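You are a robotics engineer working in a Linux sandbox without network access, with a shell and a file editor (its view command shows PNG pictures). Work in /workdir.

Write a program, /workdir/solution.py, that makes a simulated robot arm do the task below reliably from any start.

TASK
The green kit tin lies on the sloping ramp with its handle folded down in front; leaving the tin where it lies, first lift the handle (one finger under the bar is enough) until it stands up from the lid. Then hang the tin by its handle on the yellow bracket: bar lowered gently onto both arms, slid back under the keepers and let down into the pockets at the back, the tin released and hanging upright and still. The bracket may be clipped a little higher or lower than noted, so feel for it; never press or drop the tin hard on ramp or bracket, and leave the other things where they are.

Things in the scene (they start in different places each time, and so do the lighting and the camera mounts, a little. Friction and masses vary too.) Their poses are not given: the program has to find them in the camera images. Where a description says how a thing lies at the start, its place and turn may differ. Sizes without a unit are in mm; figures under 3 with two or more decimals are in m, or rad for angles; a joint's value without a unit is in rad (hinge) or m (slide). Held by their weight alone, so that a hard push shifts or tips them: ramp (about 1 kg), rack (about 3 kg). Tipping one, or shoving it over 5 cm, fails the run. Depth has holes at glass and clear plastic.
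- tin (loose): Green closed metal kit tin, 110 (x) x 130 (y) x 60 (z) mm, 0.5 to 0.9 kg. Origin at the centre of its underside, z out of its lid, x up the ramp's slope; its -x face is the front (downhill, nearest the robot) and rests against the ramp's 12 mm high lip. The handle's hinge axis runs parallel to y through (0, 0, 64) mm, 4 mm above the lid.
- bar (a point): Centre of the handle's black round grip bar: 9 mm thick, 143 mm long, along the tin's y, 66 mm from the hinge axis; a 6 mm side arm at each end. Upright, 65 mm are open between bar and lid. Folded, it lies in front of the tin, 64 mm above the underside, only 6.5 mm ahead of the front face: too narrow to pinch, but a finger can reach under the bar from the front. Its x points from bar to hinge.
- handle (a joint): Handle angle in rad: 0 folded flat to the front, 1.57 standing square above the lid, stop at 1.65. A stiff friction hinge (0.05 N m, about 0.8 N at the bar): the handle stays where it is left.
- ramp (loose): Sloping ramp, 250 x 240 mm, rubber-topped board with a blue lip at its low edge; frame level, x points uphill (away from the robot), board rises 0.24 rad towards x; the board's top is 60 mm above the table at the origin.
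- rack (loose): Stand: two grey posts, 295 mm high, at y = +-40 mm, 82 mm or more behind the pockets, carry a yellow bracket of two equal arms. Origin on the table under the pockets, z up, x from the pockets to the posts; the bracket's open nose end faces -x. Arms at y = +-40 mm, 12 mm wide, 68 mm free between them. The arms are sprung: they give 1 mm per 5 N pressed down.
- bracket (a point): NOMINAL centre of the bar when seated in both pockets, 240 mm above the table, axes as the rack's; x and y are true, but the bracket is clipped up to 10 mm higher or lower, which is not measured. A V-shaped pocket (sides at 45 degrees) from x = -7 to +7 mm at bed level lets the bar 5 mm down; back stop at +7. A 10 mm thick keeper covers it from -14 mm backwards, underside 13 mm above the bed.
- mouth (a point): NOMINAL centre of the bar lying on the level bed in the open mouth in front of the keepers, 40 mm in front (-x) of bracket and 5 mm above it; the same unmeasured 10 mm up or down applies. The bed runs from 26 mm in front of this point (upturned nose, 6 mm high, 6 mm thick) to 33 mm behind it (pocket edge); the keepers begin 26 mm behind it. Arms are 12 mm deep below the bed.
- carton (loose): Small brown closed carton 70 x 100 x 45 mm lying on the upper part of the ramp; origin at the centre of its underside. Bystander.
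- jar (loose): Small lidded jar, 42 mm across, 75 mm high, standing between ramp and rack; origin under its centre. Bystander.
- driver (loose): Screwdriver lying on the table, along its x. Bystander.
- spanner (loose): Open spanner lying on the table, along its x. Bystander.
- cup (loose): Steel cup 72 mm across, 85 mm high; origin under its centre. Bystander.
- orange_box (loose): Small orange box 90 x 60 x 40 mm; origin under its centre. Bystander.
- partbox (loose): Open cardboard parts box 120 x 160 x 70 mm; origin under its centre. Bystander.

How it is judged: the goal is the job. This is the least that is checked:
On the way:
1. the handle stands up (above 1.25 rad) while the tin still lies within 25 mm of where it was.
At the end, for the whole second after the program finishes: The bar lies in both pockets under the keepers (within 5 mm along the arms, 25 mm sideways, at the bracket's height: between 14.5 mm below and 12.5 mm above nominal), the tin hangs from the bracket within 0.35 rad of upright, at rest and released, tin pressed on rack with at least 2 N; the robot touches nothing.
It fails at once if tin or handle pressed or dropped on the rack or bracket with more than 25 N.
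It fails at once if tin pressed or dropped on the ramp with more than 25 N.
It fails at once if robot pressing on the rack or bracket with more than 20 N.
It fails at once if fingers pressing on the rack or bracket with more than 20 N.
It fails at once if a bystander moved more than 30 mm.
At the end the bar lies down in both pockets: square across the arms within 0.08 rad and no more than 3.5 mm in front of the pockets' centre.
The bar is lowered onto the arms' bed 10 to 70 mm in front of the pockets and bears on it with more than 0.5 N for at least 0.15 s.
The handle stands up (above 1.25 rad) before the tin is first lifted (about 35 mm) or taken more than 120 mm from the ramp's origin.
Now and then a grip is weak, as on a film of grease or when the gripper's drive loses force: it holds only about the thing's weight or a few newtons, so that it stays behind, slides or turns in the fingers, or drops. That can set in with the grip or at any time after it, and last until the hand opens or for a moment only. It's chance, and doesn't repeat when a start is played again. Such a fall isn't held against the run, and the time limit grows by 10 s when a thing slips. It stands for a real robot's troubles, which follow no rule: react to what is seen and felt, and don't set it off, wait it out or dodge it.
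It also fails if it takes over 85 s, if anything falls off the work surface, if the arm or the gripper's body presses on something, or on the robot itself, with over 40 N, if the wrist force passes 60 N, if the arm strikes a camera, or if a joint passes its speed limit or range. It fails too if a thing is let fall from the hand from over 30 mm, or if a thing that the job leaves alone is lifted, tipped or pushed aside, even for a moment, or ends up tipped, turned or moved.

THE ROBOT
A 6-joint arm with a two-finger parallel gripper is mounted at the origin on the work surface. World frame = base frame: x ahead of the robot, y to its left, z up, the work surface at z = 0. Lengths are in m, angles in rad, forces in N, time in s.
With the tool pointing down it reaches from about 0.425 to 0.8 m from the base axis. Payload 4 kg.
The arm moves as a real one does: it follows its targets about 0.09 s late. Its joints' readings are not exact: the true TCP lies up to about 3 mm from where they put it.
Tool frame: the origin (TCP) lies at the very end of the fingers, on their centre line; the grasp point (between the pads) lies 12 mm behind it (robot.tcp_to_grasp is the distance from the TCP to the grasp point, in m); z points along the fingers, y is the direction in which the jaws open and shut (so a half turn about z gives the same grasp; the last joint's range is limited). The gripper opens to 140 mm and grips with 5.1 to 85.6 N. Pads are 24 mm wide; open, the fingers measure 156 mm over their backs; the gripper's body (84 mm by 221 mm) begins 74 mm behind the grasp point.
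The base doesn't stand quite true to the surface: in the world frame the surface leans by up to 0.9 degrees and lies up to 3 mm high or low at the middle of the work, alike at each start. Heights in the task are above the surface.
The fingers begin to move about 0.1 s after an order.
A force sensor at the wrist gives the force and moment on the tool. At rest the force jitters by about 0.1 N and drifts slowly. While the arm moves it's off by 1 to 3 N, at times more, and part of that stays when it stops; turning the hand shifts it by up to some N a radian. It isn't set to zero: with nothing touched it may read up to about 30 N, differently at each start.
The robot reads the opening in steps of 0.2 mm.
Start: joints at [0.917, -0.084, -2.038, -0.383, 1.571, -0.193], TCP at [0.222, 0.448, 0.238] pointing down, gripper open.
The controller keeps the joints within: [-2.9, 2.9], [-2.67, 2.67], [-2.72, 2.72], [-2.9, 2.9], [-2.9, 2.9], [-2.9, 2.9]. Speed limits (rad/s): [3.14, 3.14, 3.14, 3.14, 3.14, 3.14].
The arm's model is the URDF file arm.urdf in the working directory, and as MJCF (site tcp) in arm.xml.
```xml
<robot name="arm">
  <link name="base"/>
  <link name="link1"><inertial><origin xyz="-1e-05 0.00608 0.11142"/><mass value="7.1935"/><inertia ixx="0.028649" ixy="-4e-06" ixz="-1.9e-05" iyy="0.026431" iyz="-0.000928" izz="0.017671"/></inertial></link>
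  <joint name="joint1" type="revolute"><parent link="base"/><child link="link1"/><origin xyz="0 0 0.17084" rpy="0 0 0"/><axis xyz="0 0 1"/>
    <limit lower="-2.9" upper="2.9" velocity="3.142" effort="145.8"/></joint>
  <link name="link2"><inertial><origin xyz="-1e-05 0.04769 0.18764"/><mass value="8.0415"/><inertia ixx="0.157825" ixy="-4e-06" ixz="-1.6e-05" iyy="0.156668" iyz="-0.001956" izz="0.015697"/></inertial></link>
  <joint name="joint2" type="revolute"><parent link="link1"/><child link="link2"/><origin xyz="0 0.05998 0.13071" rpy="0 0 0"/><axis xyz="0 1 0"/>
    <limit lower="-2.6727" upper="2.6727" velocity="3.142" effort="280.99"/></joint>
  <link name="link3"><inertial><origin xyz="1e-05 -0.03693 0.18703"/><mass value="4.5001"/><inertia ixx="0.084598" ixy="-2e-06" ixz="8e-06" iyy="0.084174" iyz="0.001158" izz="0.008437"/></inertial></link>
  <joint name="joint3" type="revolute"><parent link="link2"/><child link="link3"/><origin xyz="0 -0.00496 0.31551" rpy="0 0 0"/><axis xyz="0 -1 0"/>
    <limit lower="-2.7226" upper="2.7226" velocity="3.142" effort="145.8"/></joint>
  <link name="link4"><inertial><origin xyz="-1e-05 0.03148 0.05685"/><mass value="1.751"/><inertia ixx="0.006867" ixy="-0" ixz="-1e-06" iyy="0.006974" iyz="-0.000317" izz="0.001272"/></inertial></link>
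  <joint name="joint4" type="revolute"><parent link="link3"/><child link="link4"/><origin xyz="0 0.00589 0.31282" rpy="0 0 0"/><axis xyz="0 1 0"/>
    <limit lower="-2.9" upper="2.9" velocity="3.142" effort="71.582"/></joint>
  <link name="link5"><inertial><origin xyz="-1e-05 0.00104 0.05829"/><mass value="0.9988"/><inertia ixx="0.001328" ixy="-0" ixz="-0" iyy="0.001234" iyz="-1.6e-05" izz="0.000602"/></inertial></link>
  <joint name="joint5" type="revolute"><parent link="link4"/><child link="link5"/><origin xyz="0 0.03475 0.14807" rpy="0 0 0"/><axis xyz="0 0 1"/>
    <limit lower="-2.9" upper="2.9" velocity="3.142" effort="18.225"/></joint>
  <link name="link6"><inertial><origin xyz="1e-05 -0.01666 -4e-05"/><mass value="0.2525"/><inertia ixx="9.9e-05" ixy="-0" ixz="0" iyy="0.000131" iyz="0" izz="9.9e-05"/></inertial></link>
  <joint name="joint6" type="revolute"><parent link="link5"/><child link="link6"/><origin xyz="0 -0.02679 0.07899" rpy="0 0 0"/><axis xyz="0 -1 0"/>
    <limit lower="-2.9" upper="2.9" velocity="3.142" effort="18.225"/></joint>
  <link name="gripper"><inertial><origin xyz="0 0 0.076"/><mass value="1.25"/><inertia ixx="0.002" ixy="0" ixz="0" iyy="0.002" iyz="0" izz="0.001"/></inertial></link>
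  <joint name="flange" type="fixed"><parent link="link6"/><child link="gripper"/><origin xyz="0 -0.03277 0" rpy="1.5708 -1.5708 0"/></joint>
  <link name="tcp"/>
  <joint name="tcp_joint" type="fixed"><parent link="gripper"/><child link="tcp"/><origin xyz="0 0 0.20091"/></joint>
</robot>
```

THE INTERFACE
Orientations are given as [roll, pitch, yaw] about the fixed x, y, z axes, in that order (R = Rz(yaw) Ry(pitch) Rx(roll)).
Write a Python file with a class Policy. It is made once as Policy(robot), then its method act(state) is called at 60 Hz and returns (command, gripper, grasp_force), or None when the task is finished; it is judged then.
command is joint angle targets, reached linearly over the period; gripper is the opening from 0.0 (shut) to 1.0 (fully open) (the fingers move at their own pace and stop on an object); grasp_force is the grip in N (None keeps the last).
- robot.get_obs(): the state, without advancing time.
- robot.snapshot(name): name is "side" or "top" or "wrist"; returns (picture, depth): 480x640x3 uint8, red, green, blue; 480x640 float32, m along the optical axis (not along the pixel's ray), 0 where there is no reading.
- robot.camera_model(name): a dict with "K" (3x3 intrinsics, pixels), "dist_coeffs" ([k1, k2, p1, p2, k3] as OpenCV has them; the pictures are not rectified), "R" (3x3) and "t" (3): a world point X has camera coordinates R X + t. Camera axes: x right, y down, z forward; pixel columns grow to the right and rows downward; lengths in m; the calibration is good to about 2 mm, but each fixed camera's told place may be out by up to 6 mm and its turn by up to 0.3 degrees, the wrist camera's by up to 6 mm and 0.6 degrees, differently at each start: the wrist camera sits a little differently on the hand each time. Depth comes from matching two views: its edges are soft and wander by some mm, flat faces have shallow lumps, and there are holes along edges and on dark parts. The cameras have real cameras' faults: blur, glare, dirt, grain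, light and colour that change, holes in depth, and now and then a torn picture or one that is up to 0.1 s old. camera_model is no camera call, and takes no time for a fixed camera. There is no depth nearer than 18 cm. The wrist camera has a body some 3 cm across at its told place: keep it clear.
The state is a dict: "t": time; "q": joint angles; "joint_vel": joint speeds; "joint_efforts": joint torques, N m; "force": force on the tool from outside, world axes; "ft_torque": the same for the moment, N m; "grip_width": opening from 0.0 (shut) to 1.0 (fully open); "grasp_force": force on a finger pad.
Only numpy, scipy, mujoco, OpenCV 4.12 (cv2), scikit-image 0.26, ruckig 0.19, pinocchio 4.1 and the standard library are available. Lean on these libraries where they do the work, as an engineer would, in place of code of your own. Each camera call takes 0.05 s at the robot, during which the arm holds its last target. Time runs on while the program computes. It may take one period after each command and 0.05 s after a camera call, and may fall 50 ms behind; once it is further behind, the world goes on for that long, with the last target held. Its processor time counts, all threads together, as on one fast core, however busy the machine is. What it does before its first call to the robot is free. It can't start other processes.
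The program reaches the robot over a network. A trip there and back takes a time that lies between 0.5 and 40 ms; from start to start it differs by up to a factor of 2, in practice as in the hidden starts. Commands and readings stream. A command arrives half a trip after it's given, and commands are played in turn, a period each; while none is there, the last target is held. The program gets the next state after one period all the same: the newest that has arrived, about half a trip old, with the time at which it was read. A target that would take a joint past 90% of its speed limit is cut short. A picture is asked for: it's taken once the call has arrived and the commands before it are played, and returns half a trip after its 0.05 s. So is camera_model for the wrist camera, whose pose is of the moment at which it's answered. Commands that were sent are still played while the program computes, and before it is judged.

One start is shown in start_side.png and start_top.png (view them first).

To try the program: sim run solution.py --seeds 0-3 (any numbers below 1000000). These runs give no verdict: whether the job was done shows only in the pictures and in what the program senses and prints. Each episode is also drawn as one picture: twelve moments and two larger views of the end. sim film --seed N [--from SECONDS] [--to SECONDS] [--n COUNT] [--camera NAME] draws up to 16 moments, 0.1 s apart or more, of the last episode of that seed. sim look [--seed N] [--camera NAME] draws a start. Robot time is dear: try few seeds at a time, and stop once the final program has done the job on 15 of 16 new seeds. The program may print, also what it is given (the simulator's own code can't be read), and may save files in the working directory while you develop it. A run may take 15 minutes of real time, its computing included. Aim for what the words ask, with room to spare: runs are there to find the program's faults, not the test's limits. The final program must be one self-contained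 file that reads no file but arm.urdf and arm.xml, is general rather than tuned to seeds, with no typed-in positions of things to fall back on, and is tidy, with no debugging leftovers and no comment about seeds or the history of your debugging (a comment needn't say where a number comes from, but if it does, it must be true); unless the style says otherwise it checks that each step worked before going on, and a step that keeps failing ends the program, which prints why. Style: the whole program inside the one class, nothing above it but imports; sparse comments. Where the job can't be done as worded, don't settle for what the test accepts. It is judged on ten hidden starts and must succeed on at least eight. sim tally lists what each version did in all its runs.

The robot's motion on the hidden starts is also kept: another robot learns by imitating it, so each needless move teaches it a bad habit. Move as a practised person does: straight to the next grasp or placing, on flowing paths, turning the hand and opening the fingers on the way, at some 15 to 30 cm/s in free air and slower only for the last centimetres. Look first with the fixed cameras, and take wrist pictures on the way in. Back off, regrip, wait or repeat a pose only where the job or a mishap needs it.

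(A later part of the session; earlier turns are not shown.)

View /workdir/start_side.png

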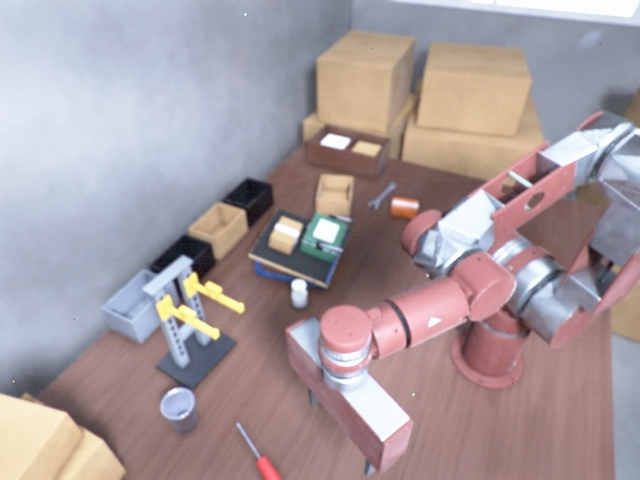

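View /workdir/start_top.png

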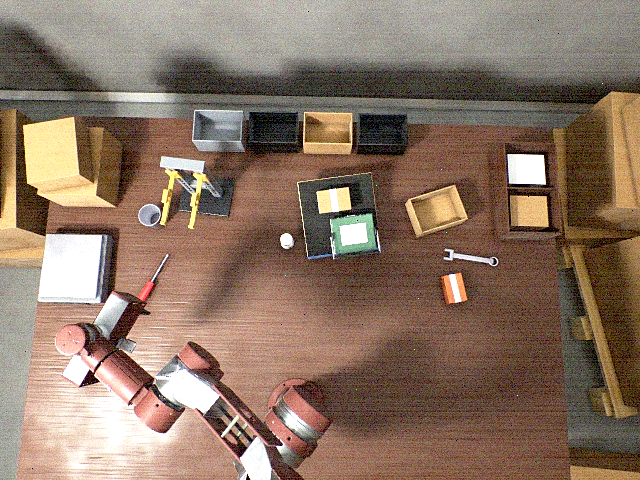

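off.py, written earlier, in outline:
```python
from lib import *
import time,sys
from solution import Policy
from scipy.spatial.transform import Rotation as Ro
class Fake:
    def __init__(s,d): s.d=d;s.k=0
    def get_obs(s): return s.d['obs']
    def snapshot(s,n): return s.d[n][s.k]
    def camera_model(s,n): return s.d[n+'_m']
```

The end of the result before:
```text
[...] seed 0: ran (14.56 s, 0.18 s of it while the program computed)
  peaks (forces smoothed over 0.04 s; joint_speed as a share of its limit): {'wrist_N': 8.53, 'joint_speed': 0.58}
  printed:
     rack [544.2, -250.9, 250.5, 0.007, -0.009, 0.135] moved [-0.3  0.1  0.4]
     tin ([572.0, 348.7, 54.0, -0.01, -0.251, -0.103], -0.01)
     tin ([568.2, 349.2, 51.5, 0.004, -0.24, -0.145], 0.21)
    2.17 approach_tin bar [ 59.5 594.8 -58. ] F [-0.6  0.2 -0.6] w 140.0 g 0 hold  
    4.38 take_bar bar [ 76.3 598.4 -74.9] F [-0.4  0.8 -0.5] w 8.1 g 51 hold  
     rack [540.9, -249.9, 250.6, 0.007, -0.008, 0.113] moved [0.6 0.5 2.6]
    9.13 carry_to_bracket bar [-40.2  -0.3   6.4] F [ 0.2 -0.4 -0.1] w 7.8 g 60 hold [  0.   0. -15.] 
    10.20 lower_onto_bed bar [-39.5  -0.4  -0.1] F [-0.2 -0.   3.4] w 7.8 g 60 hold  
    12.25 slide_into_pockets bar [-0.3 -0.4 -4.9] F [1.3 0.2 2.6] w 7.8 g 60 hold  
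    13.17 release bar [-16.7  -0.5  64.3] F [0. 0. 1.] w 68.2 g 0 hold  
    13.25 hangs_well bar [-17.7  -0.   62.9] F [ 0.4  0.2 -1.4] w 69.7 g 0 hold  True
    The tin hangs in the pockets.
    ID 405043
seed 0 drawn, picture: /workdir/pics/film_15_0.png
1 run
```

View /workdir/pics/film_15_0.png

```bash
cd /workdir; cat > lg.py <<'E'
from off import *
log,pics,models,ev=pickle.load(open(f'data/r{sys.argv[1]}.pkl','rb'))
a,b,n=float(sys.argv[2]),float(sys.argv[3]),int(sys.argv[4])
class F:
    def get_obs(s): return log[0][0]
p=Policy(F())
for st,q,w,ph,F,rack,bh in log[::n]:
    if a<=st['t']<=b:
        f=lambda q:(p.local(rack,p.placed(p.fk(q),bh))*1e3).round(1)
        print('%.2f'%st['t'],ph[:6],f(st['q']),f(q),F.round(1),st['ft_torque'].round(2),'w %.1f/%.1f g %.0f'%(st['grip_width']*140,w*1e3,st['grasp_force']))
cv2.imwrite('pics/w.png',np.vstack([np.hstack([x[1][0][...,::-1],np.where(x[1][1][...,None]>0,cm(x[1][1],.17,.4),0)]) for x in pics[2:6]]))
E
python lg.py 405043 2 13.3 6
```

View /workdir/pics/w.png

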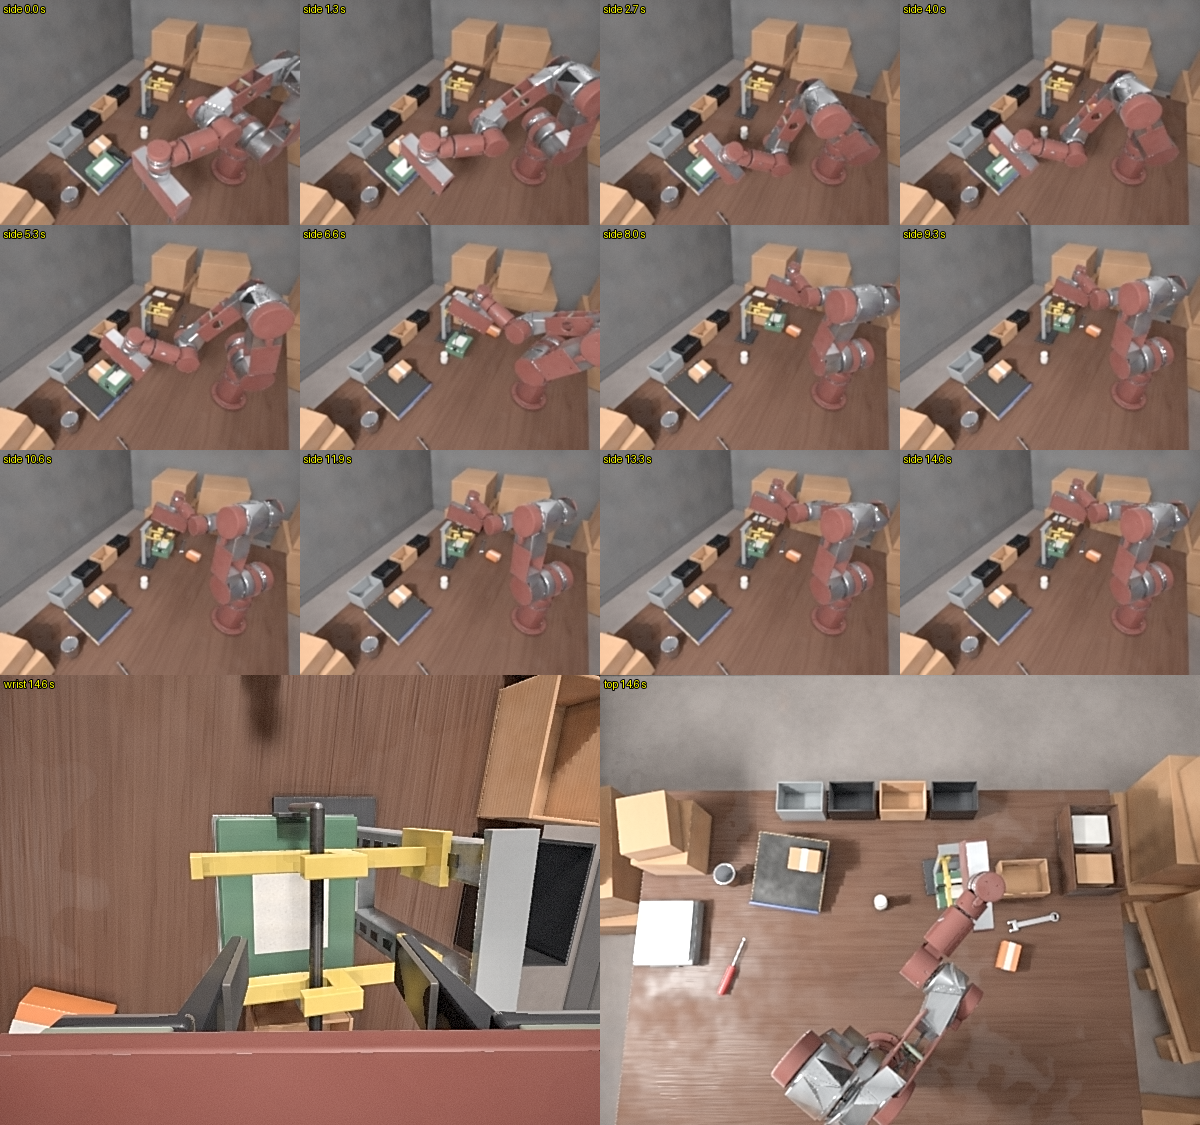

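```text
2.02 approa [ 55.5 595.7 -61.4] [ 55.8 595.9 -59.8] [-0.4  0.2  0.3] [0.48 0.49 0.09] w 140.0/140.0 g 0
2.12 approa [ 55.7 595.6 -60.9] [ 55.8 595.9 -59.8] [-0.4 -0.1 -0.5] [0.45 0.53 0.07] w 140.0/140.0 g 0
2.27 take_b [ 59.6 595.  -57.4] [ 59.5 595.1 -57.7] [-0.3  0.3 -0.3] [0.46 0.52 0.08] w 140.0/140.0 g 0
2.38 take_b [ 60.6 595.1 -55.6] [ 58.7 597.  -63.7] [-0.5 -0.6 -0.2] [0.43 0.52 0.07] w 140.0/140.0 g 0
2.48 take_b [ 62.7 597.1 -55. ] [ 57.1 600.8 -75.3] [ 0.4 -0.1  2.8] [0.41 0.42 0.11] w 140.0/140.0 g 0
2.58 take_b [ 60.  601.3 -69. ] [ 57.9 603.1 -86.1] [-1.5  0.2  0.6] [0.47 0.8  0.15] w 140.0/140.0 g 0
2.67 take_b [ 57.1 604.2 -87.2] [ 63.5 601.9 -94. ] [-1.9  1.3 -2.8] [0.56 1.14 0.19] w 140.0/140.0 g 0
2.77 take_b [ 61.7 603.4 -96.3] [  70.1  600.  -101.2] [ 0.2  0.4 -2.3] [0.49 1.01 0.17] w 140.0/140.0 g 0
2.88 take_b [  69.5  601.7 -100.2] [  76.7  598.  -108.5] [-0.2 -0.4  0.2] [0.5  0.93 0.2 ] w 140.0/140.0 g 0
2.98 take_b [  76.3  599.5 -106.8] [  82.1  596.5 -113.5] [ 0.2 -0.2 -0. ] [0.51 0.94 0.19] w 140.0/140.0 g 0
3.08 take_b [  81.3  597.  -113.3] [  82.4  596.4 -109.5] [ 0.9  0.6 -1.3] [0.5  0.97 0.19] w 140.0/140.0 g 0
3.17 take_b [  82.3  596.4 -111. ] [  80.7  596.9 -101.8] [ 0.1 -0.  -2.1] [0.52 0.99 0.21] w 140.0/140.0 g 0
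3.27 take_b [  81.3  597.1 -101.8] [ 79.2 597.4 -94. ] [ 0.1 -0.2 -0.6] [0.5  1.06 0.17] w 140.0/140.0 g 0
3.38 take_b [ 79.5 597.7 -93.9] [ 78.8 597.6 -86.2] [-1.3 -0.3 -2. ] [0.52 1.13 0.19] w 140.0/138.2 g 0
3.48 take_b [ 78.9 597.8 -86. ] [ 77.2 598.1 -80.2] [-0.3  0.4 -1.7] [0.54 1.07 0.2 ] w 139.7/126.0 g 0
3.58 take_b [ 77.3 598.1 -80.4] [ 75.3 598.6 -76.9] [-0.4 -0.3 -1.3] [0.51 1.07 0.17] w 134.1/107.3 g 0
3.67 take_b [ 74.7 599.2 -77.8] [ 74.5 598.9 -74.9] [-4.5 -1.  -0.6] [0.23 1.63 0.03] w 119.5/88.3 g 1
3.77 take_b [ 73.6 600.2 -75. ] [ 74.3 598.9 -73.7] [-3.2  0.3  0.3] [0.49 1.44 0.12] w 101.1/69.3 g 1
3.88 take_b [ 73.2 600.2 -73.4] [ 74.7 598.8 -73.3] [-2.   1.3  0.3] [0.61 1.19 0.17] w 82.2/50.3 g 1
3.98 take_b [ 73.4 599.9 -73.2] [ 75.5 598.6 -73.7] [-2.2  0.8  0. ] [0.58 1.04 0.14] w 63.2/31.3 g 1
4.08 take_b [ 74.2 599.4 -73.5] [ 76.6 598.3 -74.8] [-1.4  0.5  0.5] [0.56 0.93 0.12] w 44.1/14.6 g 1
4.17 take_b [ 75.5 598.8 -74. ] [ 76.9 598.2 -75.2] [-1.   0.3  0.1] [0.58 0.79 0.14] w 25.4/9.1 g 0
4.28 take_b [ 76.2 598.5 -74.4] [ 77.  598.2 -75.2] [-0.7  0.7  0.2] [0.6  0.74 0.14] w 12.6/0.0 g 0
4.38 carry_ [ 76.3 598.4 -74.9] [ 77.  598.2 -75.2] [-0.4  0.8 -0.5] [0.64 0.59 0.12] w 8.1/0.0 g 51
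4.47 carry_ [ 76.4 598.4 -74.9] [ 76.8 598.2 -74.7] [-1.6  0.5 -0.3] [0.51 0.89 0.03] w 7.8/0.0 g 60
4.58 carry_ [ 76.5 598.3 -74.9] [ 76.  598.4 -71.2] [ 0.3  0.9 -0.2] [0.67 0.5  0.13] w 7.8/0.0 g 60
4.67 carry_ [ 75.1 597.7 -74.7] [ 74.1 598.9 -63.1] [ 1.6 -0.3 -8.2] [0.77 0.84 0.13] w 7.8/0.0 g 60
4.78 carry_ [ 73.3 597.  -67.6] [ 70.8 596.9 -52.4] [ 0.4 -1.5 -8. ] [ 0.44  1.05 -0.  ] w 7.8/0.0 g 60
4.88 carry_ [ 70.5 597.1 -54.6] [ 65.5 587.8 -42.6] [ 0.1  0.8 -5.9] [0.85 1.33 0.21] w 7.8/0.0 g 60
4.97 carry_ [ 64.8 590.  -44.5] [ 58.2 571.7 -34.1] [ 0.   1.5 -6.5] [0.92 1.38 0.26] w 7.8/0.0 g 60
5.08 carry_ [ 58.  574.  -35.6] [ 50.2 552.9 -26.1] [-0.  -0.1 -8.2] [0.66 1.26 0.13] w 7.8/0.0 g 60
5.17 carry_ [ 50.  555.  -27.6] [ 42.1 534.  -18.1] [-1.  -2.3 -8. ] [0.57 1.3  0.1 ] w 7.8/0.0 g 60
5.28 carry_ [ 42.  535.9 -19.4] [ 34.1 515.1 -10.2] [-0.4 -1.3 -7. ] [0.56 1.28 0.08] w 7.8/0.0 g 60
5.38 carry_ [ 34.  516.9 -11.2] [ 25.8 495.6  -3. ] [-0.4  0.5 -6.6] [0.54 1.24 0.09] w 7.8/0.0 g 60
5.47 carry_ [ 25.9 497.5  -3.5] [ 16.9 474.8   2. ] [-0.5  0.3 -5.9] [0.58 1.2  0.1 ] w 7.8/0.0 g 60
5.58 carry_ [ 17.2 476.8   2.3] [  7.4 452.5   4.7] [-1.   0.6 -4.8] [0.58 1.13 0.1 ] w 7.8/0.0 g 60
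5.67 carry_ [  7.6 454.6   5.2] [ -2.4 429.6   6.5] [ 0.7  0.3 -5.4] [0.52 1.14 0.09] w 7.8/0.0 g 60
5.78 carry_ [ -2.4 431.5   6.7] [-12.2 406.6   8.2] [-0.3 -1.4 -6.4] [0.5  1.16 0.08] w 7.8/0.0 g 60
5.88 carry_ [-12.3 408.5   8.4] [-22.  383.6   9.9] [ 0.  -1.  -5.5] [0.48 1.11 0.07] w 7.8/0.0 g 60
5.97 carry_ [-22.1 385.5  10.2] [-31.8 360.6  11.6] [ 0.3 -1.  -5.8] [0.48 1.07 0.07] w 7.8/0.0 g 60
6.08 carry_ [-32.  362.5  11.9] [-41.6 337.7  13.3] [-0.2  1.3 -6. ] [0.46 1.04 0.07] w 7.8/0.0 g 60
6.17 carry_ [-41.9 339.6  13.5] [-51.4 314.7  15. ] [-1.6 -0.2 -4.7] [0.45 0.99 0.05] w 7.8/0.0 g 60
6.28 carry_ [-51.8 316.6  15.2] [-61.2 291.7  16.7] [-2.2 -0.  -6.6] [0.43 0.98 0.05] w 7.8/0.0 g 60
6.38 carry_ [-61.6 293.7  16.9] [-71.  268.8  18.3] [-0.1 -0.3 -7. ] [0.41 0.92 0.04] w 7.8/0.0 g 60
6.47 carry_ [-71.5 270.8  18.5] [-80.8 245.8  20. ] [-1.4  0.1 -6.5] [0.4  0.9  0.04] w 7.8/0.0 g 60
6.58 carry_ [-81.4 247.9  20. ] [-90.6 222.8  21.7] [-1.9 -0.6 -6.1] [0.38 0.81 0.02] w 7.8/0.0 g 60
6.67 carry_ [-91.7 225.2  20.7] [-100.4  199.9   23.4] [-0.1 -0.4 -6.3] [0.4  0.88 0.02] w 7.8/0.0 g 60
6.78 carry_ [-101.4  202.3   22.6] [-110.1  176.9   25.1] [-1.  -0.4 -6.9] [0.37 0.79 0.02] w 7.8/0.0 g 60
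6.88 carry_ [-111.1  179.4   24.3] [-118.4  153.7   26.6] [ 0.1 -0.4 -5. ] [0.37 0.79 0.01] w 7.8/0.0 g 60
6.97 carry_ [-119.5  156.3   26.1] [-122.5  129.8   27.5] [-1.5  0.1 -6. ] [0.37 0.9  0.01] w 7.8/0.0 g 60
7.08 carry_ [-123.8  132.4   28. ] [-121.9  105.2   27.8] [-1.7  0.2 -5.2] [0.34 0.81 0.01] w 7.8/0.0 g 60
7.17 carry_ [-124.   108.1   28.3] [-119.4   80.3   27.9] [-1.7  0.9 -5.3] [ 0.3  0.7 -0. ] w 7.8/0.0 g 60
7.28 carry_ [-122.    83.7   27.4] [-116.7   55.4   27.9] [-1.3 -0.2 -7.6] [ 0.34  0.64 -0.01] w 7.8/0.0 g 60
7.38 carry_ [-119.3   58.9   27.3] [-114.1   30.6   27.9] [-0.   0.3 -6.8] [ 0.29  0.57 -0.01] w 7.8/0.0 g 60
7.47 carry_ [-116.4   34.    27.7] [-111.8    8.9   28. ] [-1.1  0.6 -6.2] [ 0.2   0.48 -0.04] w 7.8/0.0 g 60
7.58 carry_ [-114.1   12.    27.6] [-110.4   -4.    28. ] [ 0.4 -1.3 -7.7] [ 0.02  0.41 -0.07] w 7.8/0.0 g 60
7.67 carry_ [-113.    -2.1   27.2] [-110.    -7.8   28. ] [-1.4 -2.  -6.9] [-0.08  0.43 -0.1 ] w 7.8/0.0 g 60
7.78 carry_ [-111.9   -6.6   27.3] [-110.   -8.   28.] [-0.7 -0.7 -6.8] [ 0.11  0.45 -0.05] w 7.8/0.0 g 60
7.88 carry_ [-110.8   -6.9   27.8] [-110.   -8.   28.] [-0.2  0.6 -6.4] [ 0.32  0.42 -0.01] w 7.8/0.0 g 60
7.97 carry_ [-110.6   -7.3   28. ] [-110.   -8.   28.] [-0.9 -0.  -6.6] [ 0.22  0.48 -0.03] w 7.8/0.0 g 60
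8.13 carry_ [-110.7  -10.4   25.2] [-110.2  -10.9   25.4] [ 0.  -0.2 -0.1] [ 0.24  0.48 -0.02] w 7.8/0.0 g 60
8.23 carry_ [-110.4  -10.6   25.1] [-104.5   -9.8   25.2] [-0.7 -0.   0.3] [ 0.26  0.57 -0.02] w 7.8/0.0 g 60
8.33 carry_ [-105.4  -10.3   25.3] [-90.8  -7.   24.9] [-2.4 -2.1  0.7] [ 0.12  0.87 -0.04] w 7.8/0.0 g 60
8.43 carry_ [-91.9  -7.5  25.2] [-76.1  -4.   24.5] [-1.3 -1.   0.4] [ 0.24  0.47 -0.03] w 7.8/0.0 g 60
8.53 carry_ [-77.1  -4.1  24.2] [-61.9  -1.3  23.9] [ 0.   0.5 -0.7] [ 0.3   0.46 -0.02] w 7.8/0.0 g 60
8.63 carry_ [-62.8  -1.2  23.3] [-52.   -0.1  21. ] [ 0.8 -1.6 -0.7] [ 0.31  0.4  -0.01] w 7.8/0.0 g 60
8.73 carry_ [-51.9   0.4  21.1] [-45.6   0.   16.4] [2.2 0.3 1.4] [ 0.38  0.21 -0.01] w 7.8/0.0 g 60
8.83 carry_ [-46.    0.3  16. ] [-41.8   0.   12.2] [ 0.1 -0.1 -0.8] [ 0.23  0.47 -0.03] w 7.8/0.0 g 60
8.93 carry_ [-42.2   0.4  11.4] [-40.6   0.    8.4] [-0.5  0.2 -0.2] [ 0.33  0.41 -0.01] w 7.8/0.0 g 60
9.03 carry_ [-40.5  -0.4   9. ] [-40.1   0.    6.2] [ 0.  -1.   1.3] [ 0.2   0.43 -0.04] w 7.8/0.0 g 60
9.13 lower_ [-40.2  -0.3   6.4] [-40.    0.    5.9] [ 0.2 -0.4 -0.1] [ 0.28  0.49 -0.01] w 7.8/0.0 g 60
9.23 lower_ [-40.1  -0.2   5.9] [-40.   0.   5.] [-0.2 -0.  -0.1] [ 0.29  0.53 -0.03] w 7.8/0.0 g 60
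9.33 lower_ [-39.8  -0.4   5.9] [-40.    0.    4.1] [ 0.3 -0.4  0.4] [ 0.24  0.44 -0.03] w 7.8/0.0 g 60
9.43 lower_ [-40.   -0.1   4.4] [-40.    0.    3.2] [0.  0.1 0.3] [ 0.28  0.5  -0.02] w 7.8/0.0 g 60
9.53 lower_ [-40.   -0.    3.3] [-40.    0.    2.3] [ 0.2 -0.2 -0.2] [ 0.28  0.48 -0.02] w 7.8/0.0 g 60
9.63 lower_ [-40.   -0.1   2.5] [-40.    0.    1.4] [ 0.4 -0.5  0.3] [ 0.26  0.48 -0.02] w 7.8/0.0 g 60
9.73 lower_ [-40.   -0.    1.5] [-40.    0.    0.5] [-0.2 -0.2  0.5] [ 0.27  0.48 -0.02] w 7.8/0.0 g 60
9.83 lower_ [-39.8  -0.2   1.1] [-40.    0.   -0.4] [-0.3 -0.   1.9] [ 0.27  0.44 -0.01] w 7.8/0.0 g 60
9.93 lower_ [-39.6  -0.4  -0.1] [-39.8  -0.2  -0.5] [-0.9  0.5  3.5] [ 0.32  0.45 -0.02] w 7.8/0.0 g 60
10.03 lower_ [-39.5  -0.4  -0.1] [-39.8  -0.2  -0.5] [-0.5  0.4  3.3] [ 0.29  0.45 -0.02] w 7.8/0.0 g 60
10.13 lower_ [-39.5  -0.4  -0.1] [-39.8  -0.2  -0.5] [-0.1 -0.1  3.2] [ 0.26  0.34 -0.02] w 7.8/0.0 g 60
10.23 slide_ [-39.5  -0.4  -0.1] [-39.4  -0.2  -0.4] [-0.3 -0.   3.5] [ 0.26  0.35 -0.02] w 7.8/0.0 g 60
10.33 slide_ [-39.4  -0.4  -0.2] [-36.8  -0.2  -0.4] [-1.3 -0.2  3.7] [ 0.24  0.55 -0.04] w 7.8/0.0 g 60
10.43 slide_ [-37.3  -0.5  -0.3] [-32.8  -0.2  -0.4] [-1.3 -0.2  4.2] [ 0.15  0.57 -0.05] w 7.8/0.0 g 60
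10.53 slide_ [-33.2  -0.3  -0.4] [-28.8  -0.2  -0.3] [-0.9 -0.5  4.8] [ 0.18  0.48 -0.05] w 7.8/0.0 g 60
10.63 slide_ [-29.1  -0.3  -0.4] [-24.8  -0.2  -0.2] [-0.8 -1.1  4.7] [ 0.17  0.51 -0.05] w 7.8/0.0 g 60
10.73 slide_ [-25.1  -0.2  -0.4] [-20.8  -0.2  -0.1] [-1.  -0.7  4.7] [ 0.17  0.5  -0.05] w 7.8/0.0 g 60
10.83 slide_ [-21.1  -0.1  -0.3] [-16.8  -0.2  -0. ] [-1.6 -0.6  4. ] [ 0.18  0.5  -0.06] w 7.8/0.0 g 60
10.93 slide_ [-17.1  -0.1  -0.3] [-12.8  -0.2   0. ] [-1.1 -0.8  3.9] [ 0.19  0.51 -0.05] w 7.8/0.0 g 60
11.03 slide_ [-13.1  -0.1  -0.3] [-9.  -0.2  0.1] [-0.9 -0.8  4.2] [ 0.18  0.5  -0.04] w 7.8/0.0 g 60
11.13 slide_ [-9.3 -0.1 -0.2] [-6.2 -0.2  0.1] [-1.2 -0.5  3.9] [ 0.18  0.47 -0.05] w 7.8/0.0 g 60
11.23 slide_ [-6.3 -0.  -0.2] [-4.1 -0.2  0.1] [-0.3  0.1  3.2] [ 0.17  0.33 -0.04] w 7.8/0.0 g 60
11.33 slide_ [-4.2  0.4 -0.7] [-2.6 -0.2  0.1] [ 0.3 -0.2  1. ] [ 0.26  0.27 -0.01] w 7.8/0.0 g 60
11.43 slide_ [-3.1  0.4 -1.3] [-1.4 -0.2 -0.1] [ 0.  -0.4 -0.4] [ 0.28  0.47 -0.03] w 7.8/0.0 g 60
11.53 slide_ [-2.   0.2 -1.3] [-0.9 -0.2 -0.5] [-0.2 -0.4 -0.3] [ 0.28  0.49 -0.03] w 7.8/0.0 g 60
11.63 slide_ [-1.  -0.  -0.8] [-0.9 -0.2 -1.4] [ 0.1 -0.3  0.8] [ 0.28  0.44 -0.02] w 7.8/0.0 g 60
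11.73 slide_ [-0.8 -0.4 -1.2] [-0.9 -0.2 -2.3] [ 0.2 -0.4 -0. ] [ 0.27  0.5  -0.02] w 7.8/0.0 g 60
11.83 slide_ [-0.6 -0.5 -1.7] [-0.9 -0.2 -3.2] [-0.1 -0.4  0.3] [ 0.26  0.45 -0.03] w 7.8/0.0 g 60
11.93 slide_ [-0.8 -0.4 -2.9] [-0.9 -0.2 -4.1] [ 0.5 -0.6  0. ] [ 0.28  0.48 -0.02] w 7.8/0.0 g 60
12.03 slide_ [-0.8 -0.3 -3.9] [-0.9 -0.2 -5. ] [ 0.3 -0.4  0.2] [ 0.29  0.4  -0.01] w 7.8/0.0 g 60
12.13 slide_ [-0.6 -0.4 -4.3] [-0.9 -0.2 -5.9] [ 0.8 -0.3  0.9] [ 0.26  0.28 -0.  ] w 7.8/0.0 g 60
12.23 slide_ [-0.3 -0.4 -4.8] [-0.9 -0.2 -6.8] [ 1.3 -0.1  2.3] [ 0.28  0.11 -0.  ] w 7.8/0.0 g 60
12.33 releas [-0.2 -0.4 -5.3] [-0.5 -0.3 -5.5] [1.2 0.3 3.2] [ 0.34  0.11 -0.02] w 7.8/40.0 g 60
12.43 releas [ 0.2 -1.  -4. ] [-0.5 -0.3 -5.5] [0. 0. 0.] [ 0.29  0.1  -0.03] w 16.9/40.0 g 0
12.53 releas [-0.  -0.6 -4.8] [-1.  -0.3 -3.5] [ 0.2  0.8 -1.6] [ 0.34  0.16 -0.01] w 35.1/40.9 g 0
12.63 releas [-1.  -0.1 -4.2] [-3.5 -0.3  6.5] [ 0.3  0.4 -1.6] [ 0.32  0.1  -0.02] w 39.6/45.3 g 0
12.73 releas [-3.9  0.7  3.3] [-7.5 -0.3 21.6] [-0.1 -0.6 -2.3] [ 0.3   0.17 -0.03] w 42.3/52.0 g 0
12.83 releas [-6.8  0.1 20.1] [-11.5  -0.3  37.1] [-0.8  0.5 -0.1] [ 0.31  0.11 -0.02] w 47.9/58.9 g 0
12.93 releas [-10.7  -0.   36.4] [-15.3  -0.2  52. ] [ 0.5 -0.5 -1.3] [ 0.32  0.13 -0.02] w 54.5/65.4 g 0
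13.03 releas [-14.4  -0.1  51.7] [-17.6  -0.2  60.9] [ 0.2 -0.6 -0.1] [ 0.33  0.15 -0.02] w 61.3/69.4 g 0
13.13 releas [-16.3  -0.5  62.9] [-17.9  -0.2  62.3] [-0.1 -0.1  1.2] [ 0.33  0.13 -0.02] w 67.0/70.0 g 0
13.23 hangs_ [-17.5  -0.2  63.5] [-17.9  -0.2  62.3] [ 0.4  0.  -1. ] [ 0.32  0.13 -0.01] w 69.5/70.0 g 0
```

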